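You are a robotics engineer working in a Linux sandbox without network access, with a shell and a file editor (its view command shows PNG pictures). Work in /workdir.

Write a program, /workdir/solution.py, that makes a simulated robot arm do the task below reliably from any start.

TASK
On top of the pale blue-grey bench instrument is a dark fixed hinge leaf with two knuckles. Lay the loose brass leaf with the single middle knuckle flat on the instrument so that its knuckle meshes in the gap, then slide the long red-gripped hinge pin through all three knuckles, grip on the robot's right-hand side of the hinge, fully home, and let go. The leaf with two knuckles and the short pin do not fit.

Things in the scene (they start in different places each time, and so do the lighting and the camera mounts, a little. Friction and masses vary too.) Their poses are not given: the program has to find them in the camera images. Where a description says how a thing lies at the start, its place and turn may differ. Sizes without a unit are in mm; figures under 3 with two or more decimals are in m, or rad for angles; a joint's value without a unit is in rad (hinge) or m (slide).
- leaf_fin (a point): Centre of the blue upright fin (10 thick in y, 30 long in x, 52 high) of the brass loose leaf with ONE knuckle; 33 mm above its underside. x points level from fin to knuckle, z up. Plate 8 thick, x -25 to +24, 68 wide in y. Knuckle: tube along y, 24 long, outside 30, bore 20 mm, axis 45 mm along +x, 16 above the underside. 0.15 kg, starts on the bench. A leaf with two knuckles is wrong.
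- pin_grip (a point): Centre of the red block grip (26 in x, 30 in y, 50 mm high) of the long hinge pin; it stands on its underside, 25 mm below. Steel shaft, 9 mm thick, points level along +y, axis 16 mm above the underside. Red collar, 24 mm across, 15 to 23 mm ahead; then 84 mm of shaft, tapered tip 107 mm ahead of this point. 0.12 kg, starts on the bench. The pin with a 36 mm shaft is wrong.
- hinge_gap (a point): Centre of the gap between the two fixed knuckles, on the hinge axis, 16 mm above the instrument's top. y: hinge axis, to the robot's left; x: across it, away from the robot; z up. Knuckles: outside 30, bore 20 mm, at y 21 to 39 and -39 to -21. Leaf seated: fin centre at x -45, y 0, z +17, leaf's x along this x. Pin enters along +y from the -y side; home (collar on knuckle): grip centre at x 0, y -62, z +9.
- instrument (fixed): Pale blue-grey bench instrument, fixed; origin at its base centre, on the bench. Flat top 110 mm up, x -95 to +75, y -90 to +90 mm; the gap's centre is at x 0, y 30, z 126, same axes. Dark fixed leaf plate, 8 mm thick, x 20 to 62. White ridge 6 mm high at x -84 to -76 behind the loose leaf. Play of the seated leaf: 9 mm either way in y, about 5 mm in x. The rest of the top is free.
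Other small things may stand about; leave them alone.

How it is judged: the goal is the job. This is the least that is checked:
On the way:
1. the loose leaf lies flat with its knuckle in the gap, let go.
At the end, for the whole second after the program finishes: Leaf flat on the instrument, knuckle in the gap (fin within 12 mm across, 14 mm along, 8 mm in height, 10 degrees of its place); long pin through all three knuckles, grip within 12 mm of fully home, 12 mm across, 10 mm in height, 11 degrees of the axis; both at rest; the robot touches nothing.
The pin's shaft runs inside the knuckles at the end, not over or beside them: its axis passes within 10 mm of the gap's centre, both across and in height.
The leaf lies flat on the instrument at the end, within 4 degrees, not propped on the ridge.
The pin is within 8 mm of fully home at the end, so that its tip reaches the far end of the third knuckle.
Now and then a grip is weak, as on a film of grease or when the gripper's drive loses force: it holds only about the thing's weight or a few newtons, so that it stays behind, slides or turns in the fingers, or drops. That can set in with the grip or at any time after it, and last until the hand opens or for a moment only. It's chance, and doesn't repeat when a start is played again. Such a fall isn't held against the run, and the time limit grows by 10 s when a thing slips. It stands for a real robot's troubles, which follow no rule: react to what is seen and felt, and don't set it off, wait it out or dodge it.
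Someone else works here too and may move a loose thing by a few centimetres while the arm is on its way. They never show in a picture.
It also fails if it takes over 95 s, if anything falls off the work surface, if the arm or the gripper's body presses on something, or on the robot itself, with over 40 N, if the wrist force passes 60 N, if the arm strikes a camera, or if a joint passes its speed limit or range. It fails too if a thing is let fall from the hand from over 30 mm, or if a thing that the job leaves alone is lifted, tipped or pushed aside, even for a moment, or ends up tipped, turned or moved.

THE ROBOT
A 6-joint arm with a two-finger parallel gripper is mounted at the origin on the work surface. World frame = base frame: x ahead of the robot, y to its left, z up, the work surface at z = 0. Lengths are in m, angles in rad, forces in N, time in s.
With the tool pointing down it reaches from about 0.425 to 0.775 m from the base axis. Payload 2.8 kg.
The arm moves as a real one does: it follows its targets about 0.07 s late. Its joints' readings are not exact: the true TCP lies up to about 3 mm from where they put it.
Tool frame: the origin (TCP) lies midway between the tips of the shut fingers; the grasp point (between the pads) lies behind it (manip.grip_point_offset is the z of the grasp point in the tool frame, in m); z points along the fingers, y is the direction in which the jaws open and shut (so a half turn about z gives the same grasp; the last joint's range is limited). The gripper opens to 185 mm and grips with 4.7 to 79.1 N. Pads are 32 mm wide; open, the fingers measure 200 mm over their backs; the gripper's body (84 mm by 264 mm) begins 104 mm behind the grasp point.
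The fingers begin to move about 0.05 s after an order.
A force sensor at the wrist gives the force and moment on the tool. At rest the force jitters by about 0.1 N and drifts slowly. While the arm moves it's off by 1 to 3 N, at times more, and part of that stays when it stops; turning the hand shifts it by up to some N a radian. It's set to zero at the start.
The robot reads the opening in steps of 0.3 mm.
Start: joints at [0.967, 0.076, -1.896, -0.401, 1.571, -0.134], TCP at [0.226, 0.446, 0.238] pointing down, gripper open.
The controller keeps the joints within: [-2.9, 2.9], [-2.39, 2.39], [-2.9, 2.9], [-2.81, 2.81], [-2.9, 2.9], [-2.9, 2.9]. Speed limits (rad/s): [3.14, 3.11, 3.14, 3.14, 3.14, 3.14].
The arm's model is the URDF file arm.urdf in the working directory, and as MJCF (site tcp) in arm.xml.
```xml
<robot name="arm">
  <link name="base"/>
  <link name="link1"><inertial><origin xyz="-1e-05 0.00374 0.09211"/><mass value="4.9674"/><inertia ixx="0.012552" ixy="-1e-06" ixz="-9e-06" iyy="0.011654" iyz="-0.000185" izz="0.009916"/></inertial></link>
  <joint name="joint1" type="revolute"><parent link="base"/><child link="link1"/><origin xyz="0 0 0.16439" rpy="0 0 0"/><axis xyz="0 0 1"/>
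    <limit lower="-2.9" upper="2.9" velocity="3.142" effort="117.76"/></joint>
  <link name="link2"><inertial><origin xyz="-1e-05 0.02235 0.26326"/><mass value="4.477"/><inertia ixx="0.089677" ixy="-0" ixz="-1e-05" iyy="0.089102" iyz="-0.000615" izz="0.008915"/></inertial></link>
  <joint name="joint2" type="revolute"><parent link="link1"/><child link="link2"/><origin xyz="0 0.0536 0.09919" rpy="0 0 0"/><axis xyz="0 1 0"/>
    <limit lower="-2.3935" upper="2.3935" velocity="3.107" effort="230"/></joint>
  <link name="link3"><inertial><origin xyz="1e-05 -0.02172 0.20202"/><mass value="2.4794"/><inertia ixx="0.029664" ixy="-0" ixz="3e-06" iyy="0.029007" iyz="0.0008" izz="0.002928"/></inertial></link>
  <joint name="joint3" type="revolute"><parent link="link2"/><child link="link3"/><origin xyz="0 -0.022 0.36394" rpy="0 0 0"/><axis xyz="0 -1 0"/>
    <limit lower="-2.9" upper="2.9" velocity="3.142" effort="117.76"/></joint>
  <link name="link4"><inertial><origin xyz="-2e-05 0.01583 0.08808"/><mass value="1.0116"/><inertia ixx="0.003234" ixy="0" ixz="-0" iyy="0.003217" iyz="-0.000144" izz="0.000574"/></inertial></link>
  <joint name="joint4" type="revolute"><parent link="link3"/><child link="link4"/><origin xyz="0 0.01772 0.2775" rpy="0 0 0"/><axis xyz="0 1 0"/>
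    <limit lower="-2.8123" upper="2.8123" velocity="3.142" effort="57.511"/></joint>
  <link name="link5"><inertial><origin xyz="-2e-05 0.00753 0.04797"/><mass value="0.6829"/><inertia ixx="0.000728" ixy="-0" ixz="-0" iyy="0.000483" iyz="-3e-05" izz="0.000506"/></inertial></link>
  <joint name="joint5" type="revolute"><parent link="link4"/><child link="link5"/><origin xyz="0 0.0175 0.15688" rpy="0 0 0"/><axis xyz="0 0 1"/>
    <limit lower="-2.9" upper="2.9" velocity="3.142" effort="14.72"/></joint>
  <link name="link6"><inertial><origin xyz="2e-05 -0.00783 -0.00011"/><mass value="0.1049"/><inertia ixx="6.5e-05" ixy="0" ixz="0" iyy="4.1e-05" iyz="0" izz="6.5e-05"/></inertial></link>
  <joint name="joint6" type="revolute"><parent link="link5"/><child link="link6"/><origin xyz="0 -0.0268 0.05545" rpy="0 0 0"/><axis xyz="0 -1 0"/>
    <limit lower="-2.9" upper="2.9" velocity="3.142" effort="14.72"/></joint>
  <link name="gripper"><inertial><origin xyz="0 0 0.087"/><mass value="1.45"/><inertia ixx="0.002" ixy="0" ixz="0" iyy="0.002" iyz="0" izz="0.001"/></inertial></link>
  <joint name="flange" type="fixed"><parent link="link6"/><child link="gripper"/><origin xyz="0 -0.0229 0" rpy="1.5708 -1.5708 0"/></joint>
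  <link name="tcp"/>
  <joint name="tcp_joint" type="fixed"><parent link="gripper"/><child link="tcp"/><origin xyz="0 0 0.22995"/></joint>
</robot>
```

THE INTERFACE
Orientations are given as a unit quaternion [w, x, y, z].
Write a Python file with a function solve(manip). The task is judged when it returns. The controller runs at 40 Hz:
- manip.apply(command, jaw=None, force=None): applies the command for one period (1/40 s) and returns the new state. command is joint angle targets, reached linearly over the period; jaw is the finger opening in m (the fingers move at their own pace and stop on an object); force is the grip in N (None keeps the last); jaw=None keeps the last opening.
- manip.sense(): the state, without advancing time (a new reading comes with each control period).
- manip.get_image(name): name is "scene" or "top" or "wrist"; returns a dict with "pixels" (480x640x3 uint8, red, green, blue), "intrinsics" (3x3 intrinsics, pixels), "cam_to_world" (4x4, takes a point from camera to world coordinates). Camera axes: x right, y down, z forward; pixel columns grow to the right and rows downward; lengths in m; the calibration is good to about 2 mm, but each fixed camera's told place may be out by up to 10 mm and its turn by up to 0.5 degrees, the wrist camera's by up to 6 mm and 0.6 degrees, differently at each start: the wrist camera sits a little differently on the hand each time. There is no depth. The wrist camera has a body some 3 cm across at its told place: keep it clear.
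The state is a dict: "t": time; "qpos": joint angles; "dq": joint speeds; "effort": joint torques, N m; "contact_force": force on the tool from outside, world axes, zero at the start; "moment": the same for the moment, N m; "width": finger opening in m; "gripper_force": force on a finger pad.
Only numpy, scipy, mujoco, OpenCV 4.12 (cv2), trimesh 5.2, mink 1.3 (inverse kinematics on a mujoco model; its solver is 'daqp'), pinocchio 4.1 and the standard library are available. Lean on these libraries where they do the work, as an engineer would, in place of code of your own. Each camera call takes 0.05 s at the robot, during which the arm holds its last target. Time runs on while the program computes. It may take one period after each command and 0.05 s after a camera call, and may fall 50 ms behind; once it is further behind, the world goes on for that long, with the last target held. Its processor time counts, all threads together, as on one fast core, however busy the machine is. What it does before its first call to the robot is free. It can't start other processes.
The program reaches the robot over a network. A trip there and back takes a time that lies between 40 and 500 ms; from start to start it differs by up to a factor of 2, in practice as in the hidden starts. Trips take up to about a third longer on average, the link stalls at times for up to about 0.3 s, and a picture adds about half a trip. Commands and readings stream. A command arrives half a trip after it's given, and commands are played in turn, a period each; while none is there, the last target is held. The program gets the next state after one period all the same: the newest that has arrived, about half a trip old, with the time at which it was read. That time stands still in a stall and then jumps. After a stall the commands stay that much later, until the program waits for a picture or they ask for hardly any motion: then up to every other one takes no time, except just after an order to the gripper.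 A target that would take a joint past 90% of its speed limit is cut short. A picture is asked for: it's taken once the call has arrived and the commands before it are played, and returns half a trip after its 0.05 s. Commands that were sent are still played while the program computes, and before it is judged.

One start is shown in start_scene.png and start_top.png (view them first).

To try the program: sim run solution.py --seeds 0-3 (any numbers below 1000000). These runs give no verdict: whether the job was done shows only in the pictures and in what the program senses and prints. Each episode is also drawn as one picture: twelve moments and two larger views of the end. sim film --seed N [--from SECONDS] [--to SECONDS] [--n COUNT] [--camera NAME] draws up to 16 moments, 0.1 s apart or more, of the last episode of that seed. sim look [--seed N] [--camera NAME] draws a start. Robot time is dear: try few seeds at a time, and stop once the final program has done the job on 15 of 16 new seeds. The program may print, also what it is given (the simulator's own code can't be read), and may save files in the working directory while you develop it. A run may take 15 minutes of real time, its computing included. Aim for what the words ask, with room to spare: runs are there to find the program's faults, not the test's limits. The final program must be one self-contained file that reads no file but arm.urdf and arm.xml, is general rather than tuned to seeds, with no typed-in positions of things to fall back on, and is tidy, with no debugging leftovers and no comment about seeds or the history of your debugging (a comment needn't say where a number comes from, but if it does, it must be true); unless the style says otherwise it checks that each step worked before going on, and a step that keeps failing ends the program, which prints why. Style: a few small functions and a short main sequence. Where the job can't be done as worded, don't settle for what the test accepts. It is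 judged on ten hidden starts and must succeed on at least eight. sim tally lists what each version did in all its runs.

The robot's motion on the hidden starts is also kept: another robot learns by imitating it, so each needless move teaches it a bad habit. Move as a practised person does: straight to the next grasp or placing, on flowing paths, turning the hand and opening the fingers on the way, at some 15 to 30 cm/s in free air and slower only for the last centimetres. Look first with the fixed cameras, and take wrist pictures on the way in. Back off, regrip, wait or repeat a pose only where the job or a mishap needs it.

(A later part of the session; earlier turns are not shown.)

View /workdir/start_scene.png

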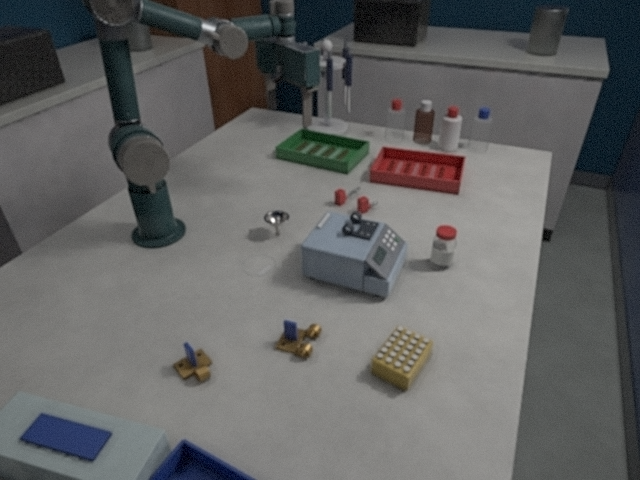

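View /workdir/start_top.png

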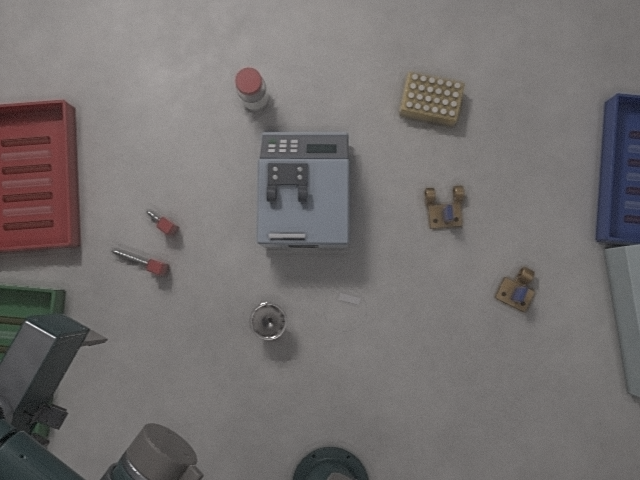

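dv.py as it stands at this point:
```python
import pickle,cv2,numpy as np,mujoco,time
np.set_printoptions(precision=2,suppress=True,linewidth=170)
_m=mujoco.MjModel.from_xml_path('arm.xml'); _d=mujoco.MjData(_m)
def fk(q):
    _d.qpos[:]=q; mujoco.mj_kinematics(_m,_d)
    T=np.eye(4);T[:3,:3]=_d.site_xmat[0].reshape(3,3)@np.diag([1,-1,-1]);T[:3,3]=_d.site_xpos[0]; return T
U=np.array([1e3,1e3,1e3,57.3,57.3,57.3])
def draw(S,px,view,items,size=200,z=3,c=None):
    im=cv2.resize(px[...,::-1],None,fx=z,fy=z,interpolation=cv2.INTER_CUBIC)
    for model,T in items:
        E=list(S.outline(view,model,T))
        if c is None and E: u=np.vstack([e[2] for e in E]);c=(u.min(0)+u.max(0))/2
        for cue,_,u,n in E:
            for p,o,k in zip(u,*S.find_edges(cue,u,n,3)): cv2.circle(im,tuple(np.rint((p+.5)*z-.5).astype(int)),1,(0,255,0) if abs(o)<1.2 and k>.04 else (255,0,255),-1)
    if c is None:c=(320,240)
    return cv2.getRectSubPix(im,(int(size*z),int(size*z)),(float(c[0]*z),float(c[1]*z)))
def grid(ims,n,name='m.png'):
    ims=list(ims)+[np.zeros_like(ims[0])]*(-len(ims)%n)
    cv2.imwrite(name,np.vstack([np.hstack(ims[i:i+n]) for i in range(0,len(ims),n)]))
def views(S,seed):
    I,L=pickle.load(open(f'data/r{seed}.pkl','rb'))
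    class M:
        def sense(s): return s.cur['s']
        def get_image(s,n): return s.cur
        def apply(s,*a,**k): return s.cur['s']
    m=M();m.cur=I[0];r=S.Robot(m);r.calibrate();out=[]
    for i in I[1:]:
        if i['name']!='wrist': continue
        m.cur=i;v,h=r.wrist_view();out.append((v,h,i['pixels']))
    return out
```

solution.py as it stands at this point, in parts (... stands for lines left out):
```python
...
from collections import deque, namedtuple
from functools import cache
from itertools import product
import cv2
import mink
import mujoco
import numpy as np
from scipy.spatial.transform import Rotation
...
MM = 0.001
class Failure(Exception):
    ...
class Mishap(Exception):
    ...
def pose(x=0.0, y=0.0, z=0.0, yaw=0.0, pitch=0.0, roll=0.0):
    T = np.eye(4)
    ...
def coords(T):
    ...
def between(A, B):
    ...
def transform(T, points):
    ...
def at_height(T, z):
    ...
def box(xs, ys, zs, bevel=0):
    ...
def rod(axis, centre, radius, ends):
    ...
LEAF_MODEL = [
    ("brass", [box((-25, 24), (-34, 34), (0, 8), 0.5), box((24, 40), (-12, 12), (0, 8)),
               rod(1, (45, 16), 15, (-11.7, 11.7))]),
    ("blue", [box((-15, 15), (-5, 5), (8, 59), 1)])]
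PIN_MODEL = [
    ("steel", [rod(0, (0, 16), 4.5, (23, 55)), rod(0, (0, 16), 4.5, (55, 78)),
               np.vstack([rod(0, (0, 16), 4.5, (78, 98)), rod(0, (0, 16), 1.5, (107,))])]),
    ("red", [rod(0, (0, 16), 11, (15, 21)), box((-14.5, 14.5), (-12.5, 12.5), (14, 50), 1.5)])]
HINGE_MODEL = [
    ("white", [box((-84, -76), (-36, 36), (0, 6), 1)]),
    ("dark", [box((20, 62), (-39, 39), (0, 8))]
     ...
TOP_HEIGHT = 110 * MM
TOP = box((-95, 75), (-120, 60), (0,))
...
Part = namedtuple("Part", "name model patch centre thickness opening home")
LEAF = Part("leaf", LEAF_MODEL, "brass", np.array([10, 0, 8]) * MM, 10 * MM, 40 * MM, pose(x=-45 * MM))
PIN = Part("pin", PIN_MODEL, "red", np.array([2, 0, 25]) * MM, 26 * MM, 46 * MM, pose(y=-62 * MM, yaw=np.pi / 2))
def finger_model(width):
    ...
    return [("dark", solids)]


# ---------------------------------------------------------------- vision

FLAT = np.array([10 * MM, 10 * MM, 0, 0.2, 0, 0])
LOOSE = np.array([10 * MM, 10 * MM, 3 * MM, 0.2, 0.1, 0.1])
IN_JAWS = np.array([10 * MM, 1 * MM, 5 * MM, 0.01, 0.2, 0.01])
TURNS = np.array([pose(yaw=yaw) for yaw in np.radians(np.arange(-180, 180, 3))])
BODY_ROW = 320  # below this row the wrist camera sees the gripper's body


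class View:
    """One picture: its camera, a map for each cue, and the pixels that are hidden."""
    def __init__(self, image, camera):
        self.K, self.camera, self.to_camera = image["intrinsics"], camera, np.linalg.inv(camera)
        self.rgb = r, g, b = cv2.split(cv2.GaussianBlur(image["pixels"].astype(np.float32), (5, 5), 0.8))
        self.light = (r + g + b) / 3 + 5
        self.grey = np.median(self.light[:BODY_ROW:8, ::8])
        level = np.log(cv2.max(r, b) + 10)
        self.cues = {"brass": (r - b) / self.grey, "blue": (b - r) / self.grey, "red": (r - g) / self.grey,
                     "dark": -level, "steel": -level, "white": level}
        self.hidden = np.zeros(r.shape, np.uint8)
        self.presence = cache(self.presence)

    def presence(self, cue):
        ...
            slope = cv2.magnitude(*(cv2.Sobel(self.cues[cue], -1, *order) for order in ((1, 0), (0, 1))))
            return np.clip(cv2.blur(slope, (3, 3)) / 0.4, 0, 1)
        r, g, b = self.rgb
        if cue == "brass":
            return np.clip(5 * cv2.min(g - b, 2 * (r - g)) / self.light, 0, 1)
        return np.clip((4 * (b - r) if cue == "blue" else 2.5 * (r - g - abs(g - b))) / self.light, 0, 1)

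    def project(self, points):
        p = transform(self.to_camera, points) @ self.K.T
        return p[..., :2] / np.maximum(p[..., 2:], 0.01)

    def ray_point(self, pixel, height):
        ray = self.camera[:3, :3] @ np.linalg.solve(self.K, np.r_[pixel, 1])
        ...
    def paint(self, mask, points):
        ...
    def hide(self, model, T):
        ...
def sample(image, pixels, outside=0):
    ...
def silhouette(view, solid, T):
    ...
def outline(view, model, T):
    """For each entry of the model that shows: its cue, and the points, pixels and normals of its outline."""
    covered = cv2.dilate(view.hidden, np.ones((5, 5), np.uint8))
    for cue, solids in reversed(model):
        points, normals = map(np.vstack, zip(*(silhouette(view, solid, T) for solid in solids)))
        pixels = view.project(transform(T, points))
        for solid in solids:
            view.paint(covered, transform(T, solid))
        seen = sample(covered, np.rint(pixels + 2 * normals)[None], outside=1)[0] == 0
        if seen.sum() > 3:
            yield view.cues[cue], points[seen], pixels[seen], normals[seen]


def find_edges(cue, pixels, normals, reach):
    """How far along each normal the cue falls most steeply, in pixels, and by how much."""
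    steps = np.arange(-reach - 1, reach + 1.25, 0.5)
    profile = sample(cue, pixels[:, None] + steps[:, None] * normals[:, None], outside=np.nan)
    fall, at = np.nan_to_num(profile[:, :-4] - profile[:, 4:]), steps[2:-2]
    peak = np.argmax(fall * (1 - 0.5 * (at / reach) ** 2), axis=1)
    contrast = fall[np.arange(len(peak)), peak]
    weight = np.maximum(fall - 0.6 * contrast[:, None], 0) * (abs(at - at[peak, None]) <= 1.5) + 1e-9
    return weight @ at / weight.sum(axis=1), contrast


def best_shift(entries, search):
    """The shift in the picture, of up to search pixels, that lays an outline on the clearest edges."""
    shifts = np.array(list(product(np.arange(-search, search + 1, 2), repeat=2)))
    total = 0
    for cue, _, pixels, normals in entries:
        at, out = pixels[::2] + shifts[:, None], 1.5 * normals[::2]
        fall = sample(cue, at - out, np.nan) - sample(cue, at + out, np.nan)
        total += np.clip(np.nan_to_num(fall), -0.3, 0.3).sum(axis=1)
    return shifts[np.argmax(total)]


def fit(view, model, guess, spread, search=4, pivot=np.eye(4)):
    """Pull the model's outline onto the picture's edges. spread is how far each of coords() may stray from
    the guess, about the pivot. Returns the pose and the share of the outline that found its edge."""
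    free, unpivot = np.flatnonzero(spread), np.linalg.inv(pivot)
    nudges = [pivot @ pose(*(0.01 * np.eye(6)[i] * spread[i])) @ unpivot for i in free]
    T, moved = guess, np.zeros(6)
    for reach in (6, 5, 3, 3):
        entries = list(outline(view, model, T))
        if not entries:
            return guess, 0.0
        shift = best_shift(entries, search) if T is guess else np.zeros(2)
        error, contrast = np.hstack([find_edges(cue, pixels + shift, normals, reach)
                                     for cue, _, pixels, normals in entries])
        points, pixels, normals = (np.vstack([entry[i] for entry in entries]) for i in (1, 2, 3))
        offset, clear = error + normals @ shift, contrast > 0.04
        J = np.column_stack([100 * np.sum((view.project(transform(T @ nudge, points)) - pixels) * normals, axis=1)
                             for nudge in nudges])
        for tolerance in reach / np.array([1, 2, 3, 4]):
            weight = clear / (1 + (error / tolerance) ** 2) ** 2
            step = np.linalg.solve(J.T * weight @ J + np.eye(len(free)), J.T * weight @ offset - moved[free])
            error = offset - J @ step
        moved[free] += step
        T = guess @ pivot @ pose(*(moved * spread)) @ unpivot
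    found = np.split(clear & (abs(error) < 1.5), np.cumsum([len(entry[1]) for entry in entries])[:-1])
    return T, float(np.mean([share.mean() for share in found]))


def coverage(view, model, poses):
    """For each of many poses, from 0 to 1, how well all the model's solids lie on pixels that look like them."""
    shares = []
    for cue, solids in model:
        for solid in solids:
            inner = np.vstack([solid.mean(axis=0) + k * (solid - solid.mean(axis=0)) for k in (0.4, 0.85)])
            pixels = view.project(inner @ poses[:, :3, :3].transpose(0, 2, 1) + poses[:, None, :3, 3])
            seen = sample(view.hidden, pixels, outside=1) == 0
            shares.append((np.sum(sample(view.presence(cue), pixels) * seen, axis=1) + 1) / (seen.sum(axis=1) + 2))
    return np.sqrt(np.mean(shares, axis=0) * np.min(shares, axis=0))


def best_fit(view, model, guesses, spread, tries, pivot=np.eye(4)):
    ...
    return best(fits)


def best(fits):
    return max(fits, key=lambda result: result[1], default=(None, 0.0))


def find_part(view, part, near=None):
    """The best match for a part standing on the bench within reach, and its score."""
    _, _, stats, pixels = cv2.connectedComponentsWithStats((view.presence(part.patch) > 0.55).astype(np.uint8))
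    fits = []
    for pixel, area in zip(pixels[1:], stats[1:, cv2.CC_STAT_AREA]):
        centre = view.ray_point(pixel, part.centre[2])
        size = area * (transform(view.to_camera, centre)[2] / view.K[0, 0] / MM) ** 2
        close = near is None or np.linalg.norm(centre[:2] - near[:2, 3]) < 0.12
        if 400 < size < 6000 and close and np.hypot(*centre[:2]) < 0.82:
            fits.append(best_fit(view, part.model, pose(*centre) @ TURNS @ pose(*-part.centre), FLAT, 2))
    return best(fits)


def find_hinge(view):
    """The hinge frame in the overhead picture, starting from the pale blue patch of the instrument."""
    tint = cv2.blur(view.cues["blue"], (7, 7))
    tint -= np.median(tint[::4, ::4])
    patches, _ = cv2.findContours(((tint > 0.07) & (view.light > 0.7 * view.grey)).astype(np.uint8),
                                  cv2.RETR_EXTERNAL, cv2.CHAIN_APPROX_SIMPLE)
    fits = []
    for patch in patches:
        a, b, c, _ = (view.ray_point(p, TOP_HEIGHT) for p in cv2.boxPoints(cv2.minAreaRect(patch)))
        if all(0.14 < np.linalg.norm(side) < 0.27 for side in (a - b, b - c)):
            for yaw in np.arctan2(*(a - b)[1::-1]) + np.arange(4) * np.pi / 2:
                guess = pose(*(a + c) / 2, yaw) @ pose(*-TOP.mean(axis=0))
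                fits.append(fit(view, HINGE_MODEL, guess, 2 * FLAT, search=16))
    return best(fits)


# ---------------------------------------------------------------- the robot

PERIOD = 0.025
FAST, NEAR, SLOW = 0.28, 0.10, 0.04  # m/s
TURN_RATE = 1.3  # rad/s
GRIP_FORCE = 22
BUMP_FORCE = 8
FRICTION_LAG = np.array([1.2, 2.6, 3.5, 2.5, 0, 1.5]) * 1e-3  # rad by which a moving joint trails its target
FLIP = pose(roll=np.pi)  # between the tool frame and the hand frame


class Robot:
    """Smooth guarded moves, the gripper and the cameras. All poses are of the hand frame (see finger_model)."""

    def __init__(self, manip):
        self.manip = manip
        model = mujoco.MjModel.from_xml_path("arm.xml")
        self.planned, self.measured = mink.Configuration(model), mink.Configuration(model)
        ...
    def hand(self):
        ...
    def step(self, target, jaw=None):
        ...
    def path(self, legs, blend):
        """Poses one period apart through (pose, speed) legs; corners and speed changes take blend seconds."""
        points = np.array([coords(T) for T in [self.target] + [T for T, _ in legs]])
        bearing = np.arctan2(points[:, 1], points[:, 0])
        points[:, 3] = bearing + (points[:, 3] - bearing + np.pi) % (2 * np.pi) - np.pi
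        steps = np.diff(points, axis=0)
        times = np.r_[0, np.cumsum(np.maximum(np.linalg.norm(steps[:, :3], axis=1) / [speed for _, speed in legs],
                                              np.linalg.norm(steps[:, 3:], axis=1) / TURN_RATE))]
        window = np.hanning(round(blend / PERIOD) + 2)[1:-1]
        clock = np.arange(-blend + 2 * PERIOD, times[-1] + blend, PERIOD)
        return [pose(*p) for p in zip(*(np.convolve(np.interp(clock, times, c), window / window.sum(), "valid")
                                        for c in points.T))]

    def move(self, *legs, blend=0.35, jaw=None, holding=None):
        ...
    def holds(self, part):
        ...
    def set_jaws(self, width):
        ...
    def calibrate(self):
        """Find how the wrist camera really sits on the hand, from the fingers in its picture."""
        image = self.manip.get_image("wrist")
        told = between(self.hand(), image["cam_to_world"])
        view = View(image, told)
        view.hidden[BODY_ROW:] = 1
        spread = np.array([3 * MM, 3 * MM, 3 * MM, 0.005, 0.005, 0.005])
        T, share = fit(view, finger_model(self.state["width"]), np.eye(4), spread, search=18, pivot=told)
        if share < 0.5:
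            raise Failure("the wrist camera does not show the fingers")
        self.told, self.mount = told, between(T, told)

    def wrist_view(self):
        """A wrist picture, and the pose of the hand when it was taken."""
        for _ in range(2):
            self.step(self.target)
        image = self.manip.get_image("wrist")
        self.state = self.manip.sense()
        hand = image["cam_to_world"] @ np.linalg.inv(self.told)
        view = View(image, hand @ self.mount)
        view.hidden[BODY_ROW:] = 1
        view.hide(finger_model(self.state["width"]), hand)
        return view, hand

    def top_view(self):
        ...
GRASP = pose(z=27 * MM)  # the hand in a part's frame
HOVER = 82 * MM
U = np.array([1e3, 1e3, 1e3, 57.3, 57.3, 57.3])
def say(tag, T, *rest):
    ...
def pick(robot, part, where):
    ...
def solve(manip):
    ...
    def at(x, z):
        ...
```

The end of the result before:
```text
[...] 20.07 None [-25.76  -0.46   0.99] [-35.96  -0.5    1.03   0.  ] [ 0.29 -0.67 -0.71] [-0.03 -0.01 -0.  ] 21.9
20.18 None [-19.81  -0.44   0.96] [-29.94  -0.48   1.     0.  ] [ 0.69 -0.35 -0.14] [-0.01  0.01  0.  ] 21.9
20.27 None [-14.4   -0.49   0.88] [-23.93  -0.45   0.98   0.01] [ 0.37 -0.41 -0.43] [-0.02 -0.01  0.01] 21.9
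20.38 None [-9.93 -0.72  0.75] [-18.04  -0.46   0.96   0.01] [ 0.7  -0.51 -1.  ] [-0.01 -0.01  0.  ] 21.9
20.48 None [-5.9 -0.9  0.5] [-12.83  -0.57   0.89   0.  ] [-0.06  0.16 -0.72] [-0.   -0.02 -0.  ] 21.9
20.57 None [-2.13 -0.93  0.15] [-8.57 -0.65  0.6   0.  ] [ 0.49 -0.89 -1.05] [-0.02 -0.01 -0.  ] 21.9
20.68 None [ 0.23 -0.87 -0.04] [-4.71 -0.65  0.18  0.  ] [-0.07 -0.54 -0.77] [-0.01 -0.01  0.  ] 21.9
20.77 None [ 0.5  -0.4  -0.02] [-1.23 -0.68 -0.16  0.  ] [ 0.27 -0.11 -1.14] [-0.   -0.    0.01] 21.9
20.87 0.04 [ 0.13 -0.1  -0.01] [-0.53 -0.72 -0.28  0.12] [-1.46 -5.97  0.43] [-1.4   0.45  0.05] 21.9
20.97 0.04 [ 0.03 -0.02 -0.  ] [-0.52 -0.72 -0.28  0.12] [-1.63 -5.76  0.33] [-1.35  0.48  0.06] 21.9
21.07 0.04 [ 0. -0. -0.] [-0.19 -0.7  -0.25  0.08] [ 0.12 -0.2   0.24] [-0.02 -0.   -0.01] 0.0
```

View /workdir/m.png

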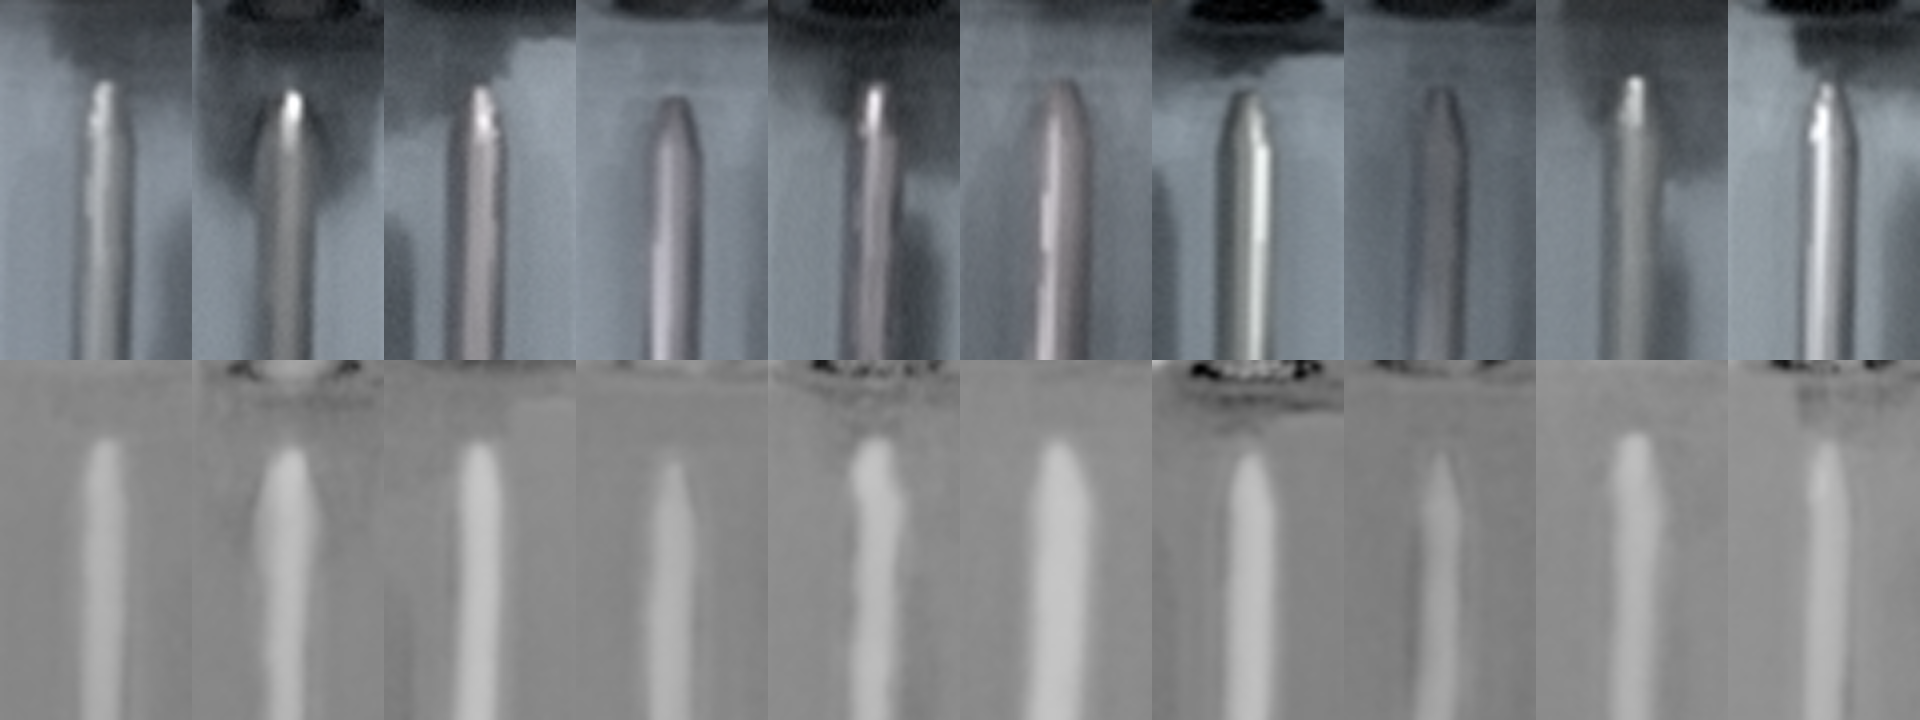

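```bash
cd /workdir; python3 - <<'E'
s=open('solution.py').read()
s=s.replace('''"dark": -level, "steel": -level, "white": level}''','''"dark": -level, "steel": -level, "white": level, "not blue": (r - b) / self.light}''')
open('solution.py','w').write(s)
E
cat > t5.py <<'E'
from dv import *
import solution as S
from solution import *
ob=S.best_fit
def bf(*a,**k):
    r=ob(*a,**k);print('     ',coords(r[0])[[0,1,3]]*U[[0,1,3]],round(r[1],2),coverage(a[0],a[1],r[0][None]));return r
S.best_fit=bf
ims=[]
X=np.array([.01,0,0,0,0,0])
TIP=[("not blue",[np.vstack([rod(0,(0,16),4,(85,98)),rod(0,(0,16),1.5,(106,))])])]
for seed in range(1,11):
    V=views(S,seed);v,h,px=V[4];print(seed);T,sc=find_part(v,PIN);ims.append(draw(S,px,v,[(PIN_MODEL,T)],size=190,z=2))
    held=pose(z=-V[5][1][2,3]);o=[]
    for k,mod in((5,PIN_MODEL[1:]),(6,PIN_MODEL[1:]),(6,TIP)):
        v,h,px=V[k];F,sh=fit(v,mod,h@held,X,8);o+=[between(h,F)[0,3]*1e3,sh]
    print('  kin x %.1f'%(between(V[5][1],T)[0,3]*1e3),np.array(o))
    v,h,px=V[7];G,_=fit(v,HINGE_MODEL,at_height(V[3][1]@pose(.045),.11),FLAT,10);v.hide(HINGE_MODEL,G);F,sh=fit(v,PIN_MODEL[1:],G@PIN.home,FLAT,8);print('  home',coords(between(G@PIN.home,F))*U,sh)
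grid(ims,5)
E
python3 t5.py
```

View /workdir/m.png

```text
1
      [583.15 322.43  72.95] 0.93 [0.96]
      [ 449.48  369.97 -129.2 ] 0.09 [0.31]
  kin x 0.7 [1.18 0.74 1.47 0.86 2.02 0.03]
  home [0.86 0.08 0.   2.79 0.   0.  ] 1.0
2
      [520.79 370.36 111.03] 0.75 [0.97]
      [581.18 354.1  -41.26] 0.21 [0.56]
  kin x -0.2 [-2.28  0.86  0.22  0.85  0.94  0.39]
  home [-0.83 -0.41  0.    1.63  0.    0.  ] 0.9827586206896551
3
      [405.91 387.92  63.38] 0.37 [0.63]
      [581.65 272.02  80.58] 0.78 [0.98]
  kin x 0.1 [ 0.26  0.83  0.34  0.78 -0.38  0.26]
  home [-0.13 -0.32  0.    1.46  0.    0.  ] 0.9344262295081968
4
      [ 602.18  317.88 -134.25] 0.07 [0.38]
      [489.67 260.57 111.41] 0.94 [0.97]
  kin x -0.0 [-0.67  0.89 -0.59  0.71 -2.94  0.08]
  home [ 0.13 -0.68  0.    0.72  0.    0.  ] 0.96
5
      [434.25 391.98  86.53] 0.31 [0.57]
      [536.53 271.06  84.79] 0.76 [0.97]
  kin x 0.6 [0.82 0.97 0.97 1.   2.04 0.28]
  home [ 0.64 -0.81  0.    2.58  0.    0.  ] 1.0
6
      [601.12 335.28 109.32] 0.13 [0.49]
      [534.11 330.1   69.01] 0.88 [0.9]
  kin x 0.4 [0.6  0.75 1.12 0.78 1.36 0.21]
  home [ 0.75 -0.98  0.    3.45  0.    0.  ] 0.8888888888888888
7
      [ 581.05  343.93 -119.59] 0.1 [0.39]
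      [498.33 263.67 112.77] 0.96 [0.98]
  kin x 0.1 [ 0.12  0.9   0.51  0.88 -0.28  0.54]
  home [ 0.51  0.11  0.   -0.44  0.    0.  ] 0.9473684210526315
8
      [ 614.15  329.39 -154.78] 0.13 [0.41]
      [525.47 270.9   78.69] 0.63 [0.85]
  kin x 0.2 [ 0.05  0.88  0.14  0.87 -2.93  0.03]
  home [-2.1   1.24  0.    0.04  0.    0.  ] 0.8103448275862069
9
      [ 616.36  353.65 -135.31] 0.05 [0.3]
      [544.84 282.94  76.81] 0.43 [0.73]
  kin x 0.6 [1.25 0.83 1.19 0.76 2.68 0.15]
  home [0.88 1.01 0.   0.75 0.   0.  ] 0.8157894736842105
10
      [488.17 542.98  -5.71] 0.18 [0.47]
      [402.01 399.5   73.55] 0.72 [0.97]
      [588.42 321.49 -12.27] 0.39 [0.55]
  kin x 1.5 [ 1.58  0.81  1.97  0.83 -1.39  0.05]
  home [ 1.15 -0.56  0.    2.17  0.    0.  ] 1.0
```

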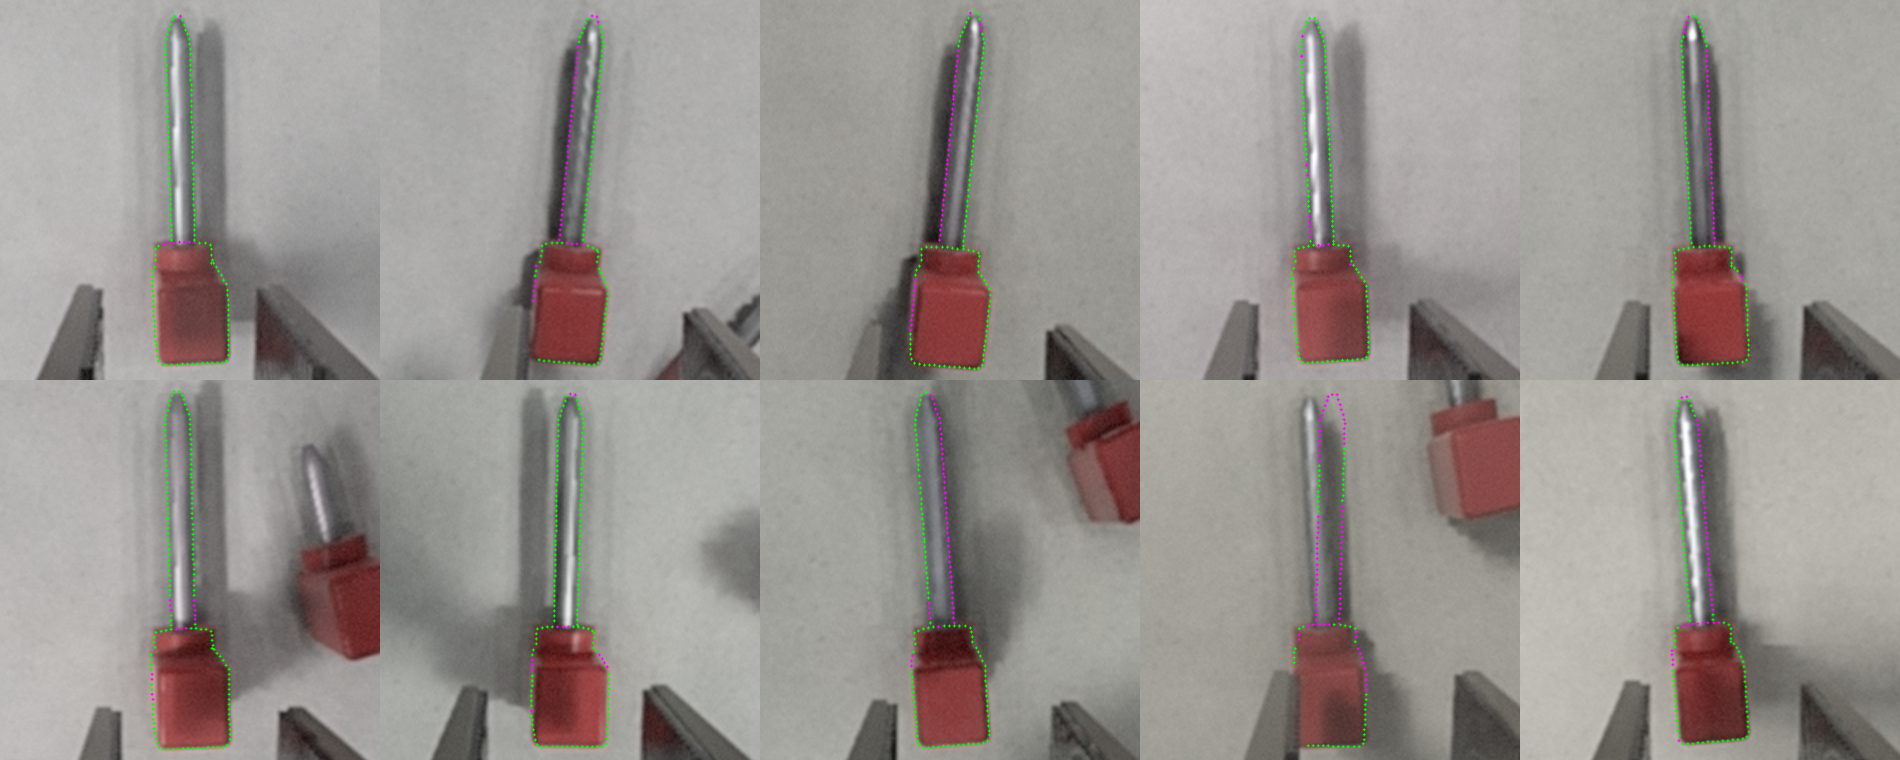

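```bash
cd /workdir; cat > t6.py <<'E'
from dv import *
for seed in range(1,11):
    I,L=pickle.load(open(f'data/r{seed}.pkl','rb'))
    ks=[i['k'] for i in I[1:]];o=[];om=[]
    for a,b in zip(ks[:-1],ks[1:]):
        S=[l[2] for l in L[a:b-18]];S=[s for i,s in enumerate(S) if i==0 or s['t']>S[i-1]['t']]
        for key,out in (('contact_force',o),('moment',om)):
            f=np.array([np.linalg.norm(s[key]-S[0][key]) for s in S])
            out.append(np.minimum(np.minimum(f[:-2],f[1:-1]),f[2:]).max())
    w=[l[2]['width']*1e3 for l in L[ks[2]:ks[3]]]
    print(seed,np.array(o),np.array(om),min(w),max(w))
E
python3 t6.py
```

```text
1 [3.03 1.82 2.63 1.08 3.18 1.87 3.89 1.59] [0.13 0.06 0.15 0.09 0.14 0.06 0.25 0.05] 9.842 9.842
2 [3.27 1.76 3.6  1.1  2.76 1.17 4.67 1.58] [0.14 0.05 0.15 0.06 0.09 0.03 0.29 0.09] 9.842 9.842
3 [2.65 1.62 3.61 1.74 2.04 1.68 3.61 1.18] [0.14 0.1  0.18 0.05 0.11 0.03 0.17 0.05] 9.842 9.842
4 [3.42 1.54 2.99 1.52 2.86 2.32 3.43 1.13] [0.19 0.05 0.15 0.04 0.07 0.03 0.17 0.04] 9.842 9.842
5 [ 3.34  1.5   3.06 12.43  3.17  1.88  2.97  1.06] [0.18 0.05 0.18 0.85 0.14 0.02 0.17 0.05] 9.842 9.842
6 [2.62 1.33 2.64 1.27 4.   1.33 4.01 1.02] [0.29 0.04 0.16 0.03 0.15 0.04 0.16 0.04] 9.842 9.842
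7 [2.86 1.34 3.56 1.73 2.73 1.44 3.07 1.58] [0.32 0.04 0.15 0.04 0.1  0.05 0.18 0.06] 9.842 9.842
8 [4.66 1.74 3.57 1.46 3.51 1.99 2.66 1.59] [0.34 0.09 0.17 0.03 0.09 0.03 0.17 0.03] 9.842 9.842
9 [2.8  1.27 2.66 1.49 3.07 1.57 2.49 1.17] [0.14 0.08 0.16 0.07 0.22 0.06 0.21 0.07] 9.842 9.842
10 [4.2  1.24 3.16 1.13 2.58 1.04 2.69 1.56] [0.29 0.04 0.15 0.02 0.15 0.02 0.18 0.06] 9.842 9.842
```

```bash
cd /workdir; cp solution.py v1.py; python3 - <<'E'
s=open('solution.py').read()
def rep(a,b):
    global s
    assert s.count(a)==1,(a,s.count(a))
    s=s.replace(a,b)
# vision
rep('''            yield view.cues[cue], points[seen], pixels[seen], normals[seen]


def find_edges(cue, pixels, normals, reach):
    """How far along each normal the cue falls most steeply, in pixels, and by how much."""
    steps = np.arange(-reach - 1, reach + 1.25, 0.5)
    profile = sample(cue, pixels[:, None] + steps[:, None] * normals[:, None], outside=np.nan)
    fall, at = np.nan_to_num(profile[:, :-4] - profile[:, 4:]), steps[2:-2]
''','''            yield cue, points[seen], pixels[seen], normals[seen]


def find_edges(view, cue, pixels, normals, reach):
    """How far along each normal the cue falls most steeply, in pixels, and by how much."""
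    at = np.arange(-reach, reach + 0.25, 0.5)
    fall = view.fall(cue, pixels[:, None] + at[:, None] * normals[:, None], normals[:, None])
''')
rep('''def best_shift(entries, search):''','''def best_shift(view, entries, search):''')
rep('''    total = 0
    for cue, _, pixels, normals in entries:
        at, out = pixels[::2] + shifts[:, None], 1.5 * normals[::2]
        fall = sample(cue, at - out, np.nan) - sample(cue, at + out, np.nan)
        total += np.clip(np.nan_to_num(fall), -0.3, 0.3).sum(axis=1)
    return shifts[np.argmax(total)]''','''    falls = [view.fall(cue, pixels[::2] + shifts[:, None], 1.5 * normals[::2]) for cue, _, pixels, normals in entries]
    return shifts[np.argmax(np.clip(np.hstack(falls), -0.3, 0.3).sum(axis=1))]''')
rep("best_shift(entries, search) if","best_shift(view, entries, search) if")
rep("find_edges(cue, pixels + shift","find_edges(view, cue, pixels + shift")
rep('''    def project(self, points):''','''    def fall(self, cue, pixels, step):
        """By how much the cue falls across each pixel. Steel may be lighter or darker than its ground."""
        inner, outer = (sample(self.cues[cue], pixels + side * step, outside=np.nan) for side in (-1, 1))
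        fall = np.nan_to_num(inner - outer)
        return abs(fall) if cue == "steel" else fall

    def project(self, points):''')
rep('''    return T, float(np.mean([share.mean() for share in found]))''','''    return T, np.average([hits.mean() for hits in found], weights=[len(hits) ** 0.5 for hits in found])''')
rep("axis=1) + 1) / (seen.sum(axis=1) + 2))","axis=1) + 0.2) / (seen.sum(axis=1) + 1))")
a=s.index('def find_part');b=s.index('def find_hinge')
s=s[:a]+'''def over_top(hinge, point, margin=0):
    xy = transform(np.linalg.inv(hinge), point)[:2]
    return all(xy > TOP[0, :2] - margin) and all(xy < TOP[-1, :2] + margin)


def find_part(view, part, hinge, near=None):
    """The pose of a part that stands within reach on the bench or the instrument, or None."""
    _, _, stats, pixels = cv2.connectedComponentsWithStats((view.presence(part.patch) > 0.55).astype(np.uint8))
    fits = []
    for pixel, area in zip(pixels[1:], stats[1:, cv2.CC_STAT_AREA]):
        centre = view.ray_point(pixel, TOP_HEIGHT + part.centre[2])
        if not over_top(hinge, centre):
            centre = view.ray_point(pixel, part.centre[2])
        size = area * (transform(view.to_camera, centre)[2] / view.K[0, 0] / MM) ** 2
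        close = near is None or np.linalg.norm(centre[:2] - near[:2, 3]) < 0.1
        if 400 < size < 6000 and close and np.hypot(*centre[:2]) < 0.82:
            fits.append(best_fit(view, part.model, pose(*centre) @ TURNS @ pose(*-part.centre), FLAT, 2))
    T, score = best(fits)
    print("   find", part.name, np.round([f[1] for f in fits], 2))
    return T if score > 0.4 else None


'''+s[b:]
rep('''                fits.append(fit(view, HINGE_MODEL, guess, 2 * FLAT, search=16))
    return best(fits)''','''                fits.append(fit(view, HINGE_MODEL, guess, 2 * FLAT, search=16))
    T, share = best(fits)
    return T if share > 0.55 else None


def pin_has_slipped(view, pin):
    """Whether the back of the held pin's grip, or its tip, shows away from where it should be."""
    for cue, x, z, ahead, tolerance in (("red", -14.5, 49.5, -1, 3), ("not blue", 105, 16, 1, 5)):
        marks = np.array([(x, y, z) for y in (-1, 0, 1)]) * MM
        pixels = view.project(transform(pin, marks))
        normals = view.project(transform(pin, marks + (ahead * MM, 0, 0))) - pixels
        offset, contrast = find_edges(view, cue, pixels, normals / np.linalg.norm(normals[0]), 8)
        print("   slip", cue, np.round(offset, 1), np.round(contrast, 2))
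        if abs(np.median(offset)) > tolerance or contrast.max() < 0.025:
            return True
    return False''')
rep("IN_JAWS = np.array([10 * MM, 1 * MM, 5 * MM, 0.01, 0.2, 0.01])","IN_JAWS = np.array([10 * MM, 0.3 * MM, 5 * MM, 0, 0.2, 0])")
a=s.index('# ---------------------------------------------------------------- the robot')
s=s[:a]+open('/dev/stdin').read() if False else s[:a]
open('head.py','w').write(s)
s=open('dv.py').read().replace("S.find_edges(cue","S.find_edges(view,cue");open('dv.py','w').write(s)
E
cat > tail.py <<'E'
# ---------------------------------------------------------------- the robot

PERIOD = 0.025
FAST, BRISK, NEAR, SLOW = 0.28, 0.2, 0.11, 0.04  # m/s
TURN_RATE = 1.3  # rad/s
FIRM, LIGHT = 22, 8  # grip, N
FRICTION_LAG = np.array([1.0, 2.0, 2.6, 1.8, 0, 1.2]) * 1e-3  # rad by which a moving joint trails its target
FLIP = pose(roll=np.pi)  # between the tool frame and the hand frame


class Robot:
    """Smooth guarded moves, the gripper and the cameras. All poses are of the hand frame (see finger_model)."""

    def __init__(self, manip):
        self.manip = manip
        model = mujoco.MjModel.from_xml_path("arm.xml")
        self.planned, self.measured = mink.Configuration(model), mink.Configuration(model)
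        self.task = mink.FrameTask("tcp", "site", position_cost=1, orientation_cost=1)
        self.state = manip.sense()
        self.planned.update(self.state["qpos"])
        self.start = self.target = self.hand()
        self.lead, self.grip, self.load = np.zeros(6), FIRM, None
        self.told_mount, self.mount = self.calibrate()

    def hand(self):
        self.measured.update(self.state["qpos"])
        return self.measured.get_transform_frame_to_world("tcp", "site").as_matrix() @ FLIP

    def step(self, target, jaw=None):
        before = self.planned.q
        self.task.set_target(mink.SE3.from_matrix(target @ FLIP))
        for _ in range(2):
            self.planned.integrate_inplace(mink.solve_ik(self.planned, [self.task], 1, "daqp", 1e-6), 1)
        self.lead += 0.3 * (FRICTION_LAG * np.tanh((self.planned.q - before) / PERIOD / 0.01) - self.lead)
        self.target = target
        self.state = self.manip.apply(self.planned.q + self.lead, jaw=jaw, force=self.grip)

    def path(self, legs, blend):
        """Poses one period apart through (pose, speed) legs; corners and speed changes take blend seconds."""
        points = np.array([coords(T) for T in [self.target] + [T for T, _ in legs]])
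        bearing = np.arctan2(points[:, 1], points[:, 0])
        points[:, 3] = bearing + (points[:, 3] - bearing + np.pi) % (2 * np.pi) - np.pi
        steps = np.diff(points, axis=0)
        times = np.r_[0, np.cumsum(np.maximum(np.linalg.norm(steps[:, :3], axis=1) / [speed for _, speed in legs],
                                              np.linalg.norm(steps[:, 3:], axis=1) / TURN_RATE))]
        window = np.hanning(round(blend / PERIOD) + 2)[1:-1]
        clock = np.arange(-blend + 2 * PERIOD, times[-1] + blend, PERIOD)
        return [pose(*p) for p in zip(*(np.convolve(np.interp(clock, times, c), window / window.sum(), "valid")
                                        for c in points.T))]

    def move(self, *legs, blend=0.35, jaw=None, limits=(6, 0.7)):
        """Follow the legs. Stops and returns False if the wrist feels more than the limits (N, N m)."""
        rest, felt = self.state, {}
        for target in self.path(legs, blend):
            self.step(target, jaw)
            self.check_load()
            felt[self.state["t"]] = any(np.linalg.norm(self.state[key] - rest[key]) > limit
                                        for key, limit in zip(("contact_force", "moment"), limits))
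            if list(felt.values())[-3:] == [True] * 3:
                for target in self.path([(self.hand(), FAST)], 0.1):
                    self.step(target)
                return False
        return True

    def travel(self, goal, height, jaw=None):
        """Go to the goal in one arc whose top is at the given height or more; go higher if something is in the way."""
        for extra in (0, 25 * MM, 50 * MM):
            here, top = self.target, height + extra
            up, over = at_height(here, max(top, here[2, 3])), at_height(goal, max(top, goal[2, 3]))
            if self.move((up, BRISK), (over, FAST), (goal, BRISK), blend=0.6, jaw=jaw, limits=(12, 2.5)):
                return
        raise Failure("the hand keeps running into something")

    def check_load(self):
        if self.load and abs(self.state["width"] - self.load.thickness) > 4 * MM:
            part, self.load = self.load, None
            raise Mishap(f"the {part.name} is not in the fingers")

    def close(self, part):
        """Close the fingers until they press, or stand still on something."""
        self.grip, widths = FIRM, deque(maxlen=16)
        for _ in range(60):
            self.step(self.target, 0)
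            widths.append(self.state["width"])
            still = len(widths) == 16 and widths[0] - widths[-1] < 0.5 * MM and widths[-1] < part.opening - 3 * MM
            if still or self.state["gripper_force"] > FIRM / 2:
                break
        self.load = part
        self.check_load()

    def open(self, width):
        self.load = None
        for _ in range(60):
            self.step(self.target, width)
            if abs(self.state["width"] - width) < 4 * MM:
                return
        raise Failure("the fingers do not open")

    def calibrate(self):
        """The wrist camera's told place on the hand, and its true one as the fingers in its picture show it."""
        image = self.manip.get_image("wrist")
        told = between(self.hand(), image["cam_to_world"])
        view = View(image, told)
        view.hidden[BODY_ROW:] = 1
        spread = np.array([3 * MM, 3 * MM, 3 * MM, 0.005, 0.005, 0.005])
        T, share = fit(view, finger_model(self.state["width"]), np.eye(4), spread, search=18, pivot=told)
        if share < 0.5:
            raise Failure("the wrist camera does not show the fingers")
        return told, between(T, told)

    def wrist_view(self):
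        """A wrist picture, and the pose of the hand when it was taken."""
        for _ in range(2):
            self.step(self.target)
        image = self.manip.get_image("wrist")
        self.state = self.manip.sense()
        self.check_load()
        hand = image["cam_to_world"] @ np.linalg.inv(self.told_mount)
        view = View(image, hand @ self.mount)
        view.hidden[BODY_ROW:] = 1
        view.hide(finger_model(self.state["width"]), hand)
        return view, hand

    def top_view(self):
        image = self.manip.get_image("top")
        return View(image, image["cam_to_world"])


# ---------------------------------------------------------------- the job
# `at` holds the latest pose of "hinge", "leaf" and "pin"; `grasp` is the hand's pose in the held part's frame.

GRASP = pose(z=27 * MM)
HOVER = pose(x=-12 * MM, z=82 * MM)
CRUISE = TOP_HEIGHT + 80 * MM  # fingertips clear of the seated leaf's fin
PARKING = pose(-45 * MM, -85 * MM)  # for the pin, in the hinge frame
U = np.array([1e3, 1e3, 1e3, 57.3, 57.3, 57.3])


def say(tag, T, *rest):
    print(tag, np.round(coords(T) * U, 1), np.round(rest, 2))


def survey(robot):
    view = robot.top_view()
    hinge = find_hinge(view)
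    if hinge is None:
        raise Failure("the overhead camera does not show the hinge")
    at = {"hinge": hinge, "leaf": find_part(view, LEAF, hinge), "pin": find_part(view, PIN, hinge)}
    for name, T in at.items():
        if T is None:
            raise Failure(f"the overhead camera does not show the {name}")
    return at


def from_home(at, part):
    return coords(between(at["hinge"] @ part.home, at[part.name]))


def leaf_is_seated(at):
    return all(abs(from_home(at, LEAF)) < (4.5 * MM, 8 * MM, 6 * MM, 0.09, 0.1, 0.1))


def pin_is_in(at, short_by):
    """Whether the pin stands on the hinge axis, no more than short_by from home."""
    return all(abs(from_home(at, PIN)) < (short_by, 6 * MM, 6 * MM, 0.14, 0.1, 0.1))


def sight_hinge(view, at, spread, search):
    T, share = fit(view, HINGE_MODEL, at["hinge"], spread, search)
    say("hinge", between(at["hinge"], T), share)
    if share < 0.3:
        raise Failure("the wrist camera does not show the hinge")
    at["hinge"] = T


def sight_part(view, at, part, model, spread):
    """Update a part that should be about where it was put."""
    T, share = fit(view, model, at[part.name], spread, search=10)
    if share < 0.55:
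        T = find_part(view, part, at["hinge"], at[part.name])
    if T is None:
        raise Mishap(f"the {part.name} is not where it was put")
    at[part.name] = T
    say(part.name.upper(), between(at["hinge"] @ part.home, T), share)


def search(robot, at, part):
    """Find a lost part: from where the hand is, then from higher up, then from overhead with the arm aside."""
    robot.open(part.opening)
    at[part.name] = find_part(robot.wrist_view()[0], part, at["hinge"])
    if at[part.name] is None:
        robot.travel(at_height(robot.target @ pose(x=-60 * MM), CRUISE + 50 * MM), CRUISE)
        at[part.name] = find_part(robot.wrist_view()[0], part, at["hinge"])
    if at[part.name] is None:
        robot.travel(robot.start, CRUISE)
        at[part.name] = find_part(robot.top_view(), part, at["hinge"])
    if at[part.name] is None:
        raise Failure(f"the {part.name} is lost, or does not stand upright")


def pick(robot, at, part):
    """Come over the part, look at it closely and take hold of it. Returns the grasp."""
    hover = at[part.name] @ HOVER
    nearby = np.linalg.norm((hover - robot.target)[:2, 3]) < 40 * MM
    robot.travel(hover, hover[2, 3] if nearby else CRUISE, jaw=part.opening)
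    T = find_part(robot.wrist_view()[0], part, at["hinge"], near=at[part.name])
    if T is None:
        raise Mishap(f"the {part.name} is not where it was seen")
    at[part.name] = T
    if not robot.move((T @ pose(z=68 * MM), NEAR), (T @ GRASP, NEAR)):
        robot.move((T @ HOVER, BRISK), limits=(40, 10))
        raise Mishap(f"the fingers met something on the way down to the {part.name}")
    robot.close(part)
    say("grasp", between(T, robot.hand()))
    x, _, z = between(T, robot.hand())[:3, 3]
    return pose(x=x, z=z)


def set_down(robot, at, part, spot, grasp, slipped):
    """Lower the part onto the spot and let go. One that has slipped is held lightly, so that it settles flat."""
    def above(height):
        return spot @ pose(z=height * MM) @ grasp
    if slipped:
        robot.move((above(30), NEAR))
        robot.grip = LIGHT
        robot.move((above(0), SLOW), limits=(9, 2))
    else:
        robot.move((above(33), NEAR), (above(8), NEAR), (above(0.7), SLOW))
    robot.open(part.opening)
    at[part.name] = spot


def seat_leaf(robot, at):
    grasp = pick(robot, at, LEAF)
    over = at["hinge"] @ LEAF.home @ pose(z=46 * MM) @ grasp
    robot.travel(over, over[2, 3])
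    view, hand = robot.wrist_view()
    slips = np.array([pose(x=x * MM, z=-z * MM, pitch=pitch)
                      for x, z, pitch in product((-8, 0, 8), (0, 8, 16), np.arange(-0.3, 0.8, 0.1))])
    T, score = best_fit(view, LEAF_MODEL, hand @ slips @ np.linalg.inv(grasp), IN_JAWS, 2, pivot=GRASP)
    say("carried", between(T, hand), score)
    x, _, z, _, pitch, _ = coords(between(T, hand))
    view.hide(LEAF_MODEL, T)
    sight_hinge(view, at, FLAT, search=40)
    slipped = abs(z - grasp[2, 3]) > 5 * MM or abs(pitch) > 0.1
    set_down(robot, at, LEAF, at["hinge"] @ LEAF.home, pose(x=x, z=grasp[2, 3]), slipped)
    sight_part(robot.wrist_view()[0], at, LEAF, LEAF_MODEL, LOOSE)


def park_pin(robot, at, grasp, reason):
    """Stand the pin on the free part of the instrument's top, to be taken anew."""
    print(f"{reason}: setting the pin down")
    over = at["hinge"] @ PARKING @ pose(z=45 * MM) @ grasp
    robot.travel(over, over[2, 3])
    set_down(robot, at, PIN, at["hinge"] @ PARKING, grasp, slipped=True)


def insert_pin(robot, at):
    grasp = pick(robot, at, PIN)

    def on_axis(short_by, lift=2.5):
        return at["hinge"] @ PIN.home @ pose(x=-short_by * MM, z=lift * MM) @ grasp

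    if pin_is_in(at, 60 * MM):
        entry = [(on_axis(-from_home(at, PIN)[0] / MM), SLOW)]
    else:
        robot.travel(on_axis(98), on_axis(0, lift=72)[2, 3])
        view, hand = robot.wrist_view()
        pin = hand @ np.linalg.inv(grasp)
        if pin_has_slipped(view, pin):
            return park_pin(robot, at, grasp, "the pin has slipped in the fingers")
        view.hide(PIN_MODEL, pin)
        at["leaf"], share = fit(view, LEAF_MODEL[:1], at["leaf"], FLAT, search=10)
        view.hide(LEAF_MODEL, at["leaf"])
        sight_hinge(view, at, FLAT * (1, 1, 0, 0.02, 0, 0), search=8)
        say("LEAF at E", between(at["hinge"] @ LEAF.home, at["leaf"]), share)
        if not leaf_is_seated(at):
            return park_pin(robot, at, grasp, "the leaf has shifted")
        entry = [(on_axis(88), SLOW), (on_axis(12), 1.5 * SLOW)]
    ok = robot.move(*entry, (on_axis(0, lift=1), SLOW))
    print("slide", ok, robot.state["contact_force"], robot.state["moment"])
    at["pin"] = robot.target @ np.linalg.inv(grasp) @ pose(z=-MM)
    if not pin_is_in(at, 45 * MM):
        robot.move((on_axis(98), NEAR), limits=(20, 5))
        return park_pin(robot, at, grasp, "the pin is blocked")
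    robot.open(PIN.opening)
    view, _ = robot.wrist_view()
    sight_part(view, at, LEAF, LEAF_MODEL, LOOSE)
    view.hide(LEAF_MODEL, at["leaf"])
    sight_hinge(view, at, FLAT, search=4)
    view.hide(HINGE_MODEL, at["hinge"])
    sight_part(view, at, PIN, PIN_MODEL[1:], FLAT)


def assemble(robot):
    at = survey(robot)
    for _ in range(7):
        part, step = (PIN, insert_pin) if leaf_is_seated(at) else (LEAF, seat_leaf)
        try:
            step(robot, at)
        except Mishap as mishap:
            print(f"{mishap}: looking for it")
            search(robot, at, part)
        if leaf_is_seated(at) and pin_is_in(at, 4 * MM):
            robot.move((pose(z=55 * MM) @ robot.target, BRISK), limits=(12, 2.5))
            return
    raise Failure(f"the {part.name} would not go into place")


def solve(manip):
    np.set_printoptions(suppress=True, linewidth=150, precision=2)
    try:
        assemble(Robot(manip))
        print("done: the leaf is seated and the pin is home")
    except Failure as failure:
        print(f"stopped: {failure}")
E
cat head.py tail.py > solution.py
cat > t7.py <<'E'
from dv import *
import solution as S
from solution import *
S.Robot.calibrate_=S.Robot.calibrate
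def views(seed):
    I,L=pickle.load(open(f'data/r{seed}.pkl','rb'))
    class M:
        def sense(s): return s.cur['s']
        def get_image(s,n): return s.cur
        def apply(s,*a,**k): return s.cur['s']
    m=M();m.cur=I[0];r=S.Robot(m);out=[]
    for i in I[2:]:
        m.cur=i;v,h=r.wrist_view();out.append((v,h,i['pixels']))
    return out,View(I[1],I[1]['cam_to_world'])
ims=[]
for seed in range(1,11):
    V,top=views(seed);print(seed);G=find_hinge(top);find_part(top,LEAF,G);find_part(top,PIN,G)
    find_part(V[0][0],LEAF,G);v,h,px=V[4];T=find_part(v,PIN,G);ims.append(draw(S,px,v,[(PIN_MODEL,T)],size=190,z=2))
    x,_,z=between(T,V[5][1])[:3,3]
    v,h,px=V[6];pin_has_slipped(v,h@pose(-x,0,-z))
grid(ims,5)
E
python3 t7.py
```

```text
1
   find leaf [0.66 0.21]
   find pin [0.77 0.18]
   find leaf [0.81]
   find pin [0.8  0.08]
   slip red [-2.1 -2.2 -2.1] [0.07 0.08 0.07]
   slip not blue [5.1 4.6 3. ] [0.04 0.04 0.02]
2
   find leaf [0.64 0.22]
   find pin [0.28 0.49]
   find leaf [0.79]
   find pin [0.93 0.23]
   slip red [-1.5 -1.4 -1.2] [0.16 0.17 0.17]
   slip not blue [4.6 4.7 4.2] [0.06 0.05 0.04]
3
   find leaf [0.63 0.29]
   find pin [0.74 0.18]
   find leaf [0.39]
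   find pin [0.28 0.91]
   slip red [-1.5 -1.2 -1.5] [0.1  0.1  0.11]
   slip not blue [4.5 4.9 4.9] [0.04 0.06 0.05]
4
   find leaf [0.57 0.25]
   find pin [0.15 0.87]
   find leaf [0.71]
   find pin [0.07 0.76]
   slip red [-0.3 -0.3 -0.3] [0.09 0.09 0.09]
   slip not blue [1.2 1.1 0.6] [0.02 0.03 0.02]
5
   find leaf [0.24 0.7 ]
   find pin [0.81 0.18]
   find leaf [0.79]
   find pin [0.22 0.85]
   slip red [-1.6 -1.6 -1.6] [0.16 0.15 0.14]
   slip not blue [5.6 5.4 5.2] [0.06 0.06 0.04]
6
   find leaf [0.01 0.21 0.49]
   find pin [0.4  0.76]
   find leaf [0.02 0.79]
   find pin [0.15 0.64]
   slip red [-2.1 -2.1 -2.1] [0.1 0.1 0.1]
   slip not blue [4.  4.5 3.9] [0.04 0.04 0.03]
7
   find leaf [0.68 0.2 ]
   find pin [0.14 0.83]
   find leaf [0.84 0.02]
   find pin [0.1  0.72]
   slip red [-1.2 -1.2 -1.2] [0.09 0.09 0.09]
   slip not blue [2.6 2.1 1.3] [0.04 0.04 0.04]
8
   find leaf [0.26 0.65]
   find pin [0.25 0.86]
   find leaf [0.05 0.84]
   find pin [0.13 0.71]
   slip red [-1. -1. -1.] [0.17 0.17 0.17]
   slip not blue [0.7 2.7 2. ] [0.02 0.02 0.02]
9
   find leaf [0.19 0.64]
   find pin [0.21 0.73]
   find leaf [0.03 0.77]
   find pin [0.07 0.71]
   slip red [-1.7 -1.7 -1.8] [0.13 0.13 0.12]
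   slip not blue [6.6 6.7 6.3] [0.06 0.06 0.05]
10
   find leaf [0.71 0.24]
   find pin [0.13 0.7 ]
   find leaf [0.81 0.01]
   find pin [0.12 0.59 0.22]
   slip red [-1.6 -1.6 -1.6] [0.08 0.08 0.08]
   slip not blue [3.5 3.8 3.7] [0.03 0.04 0.02]
```

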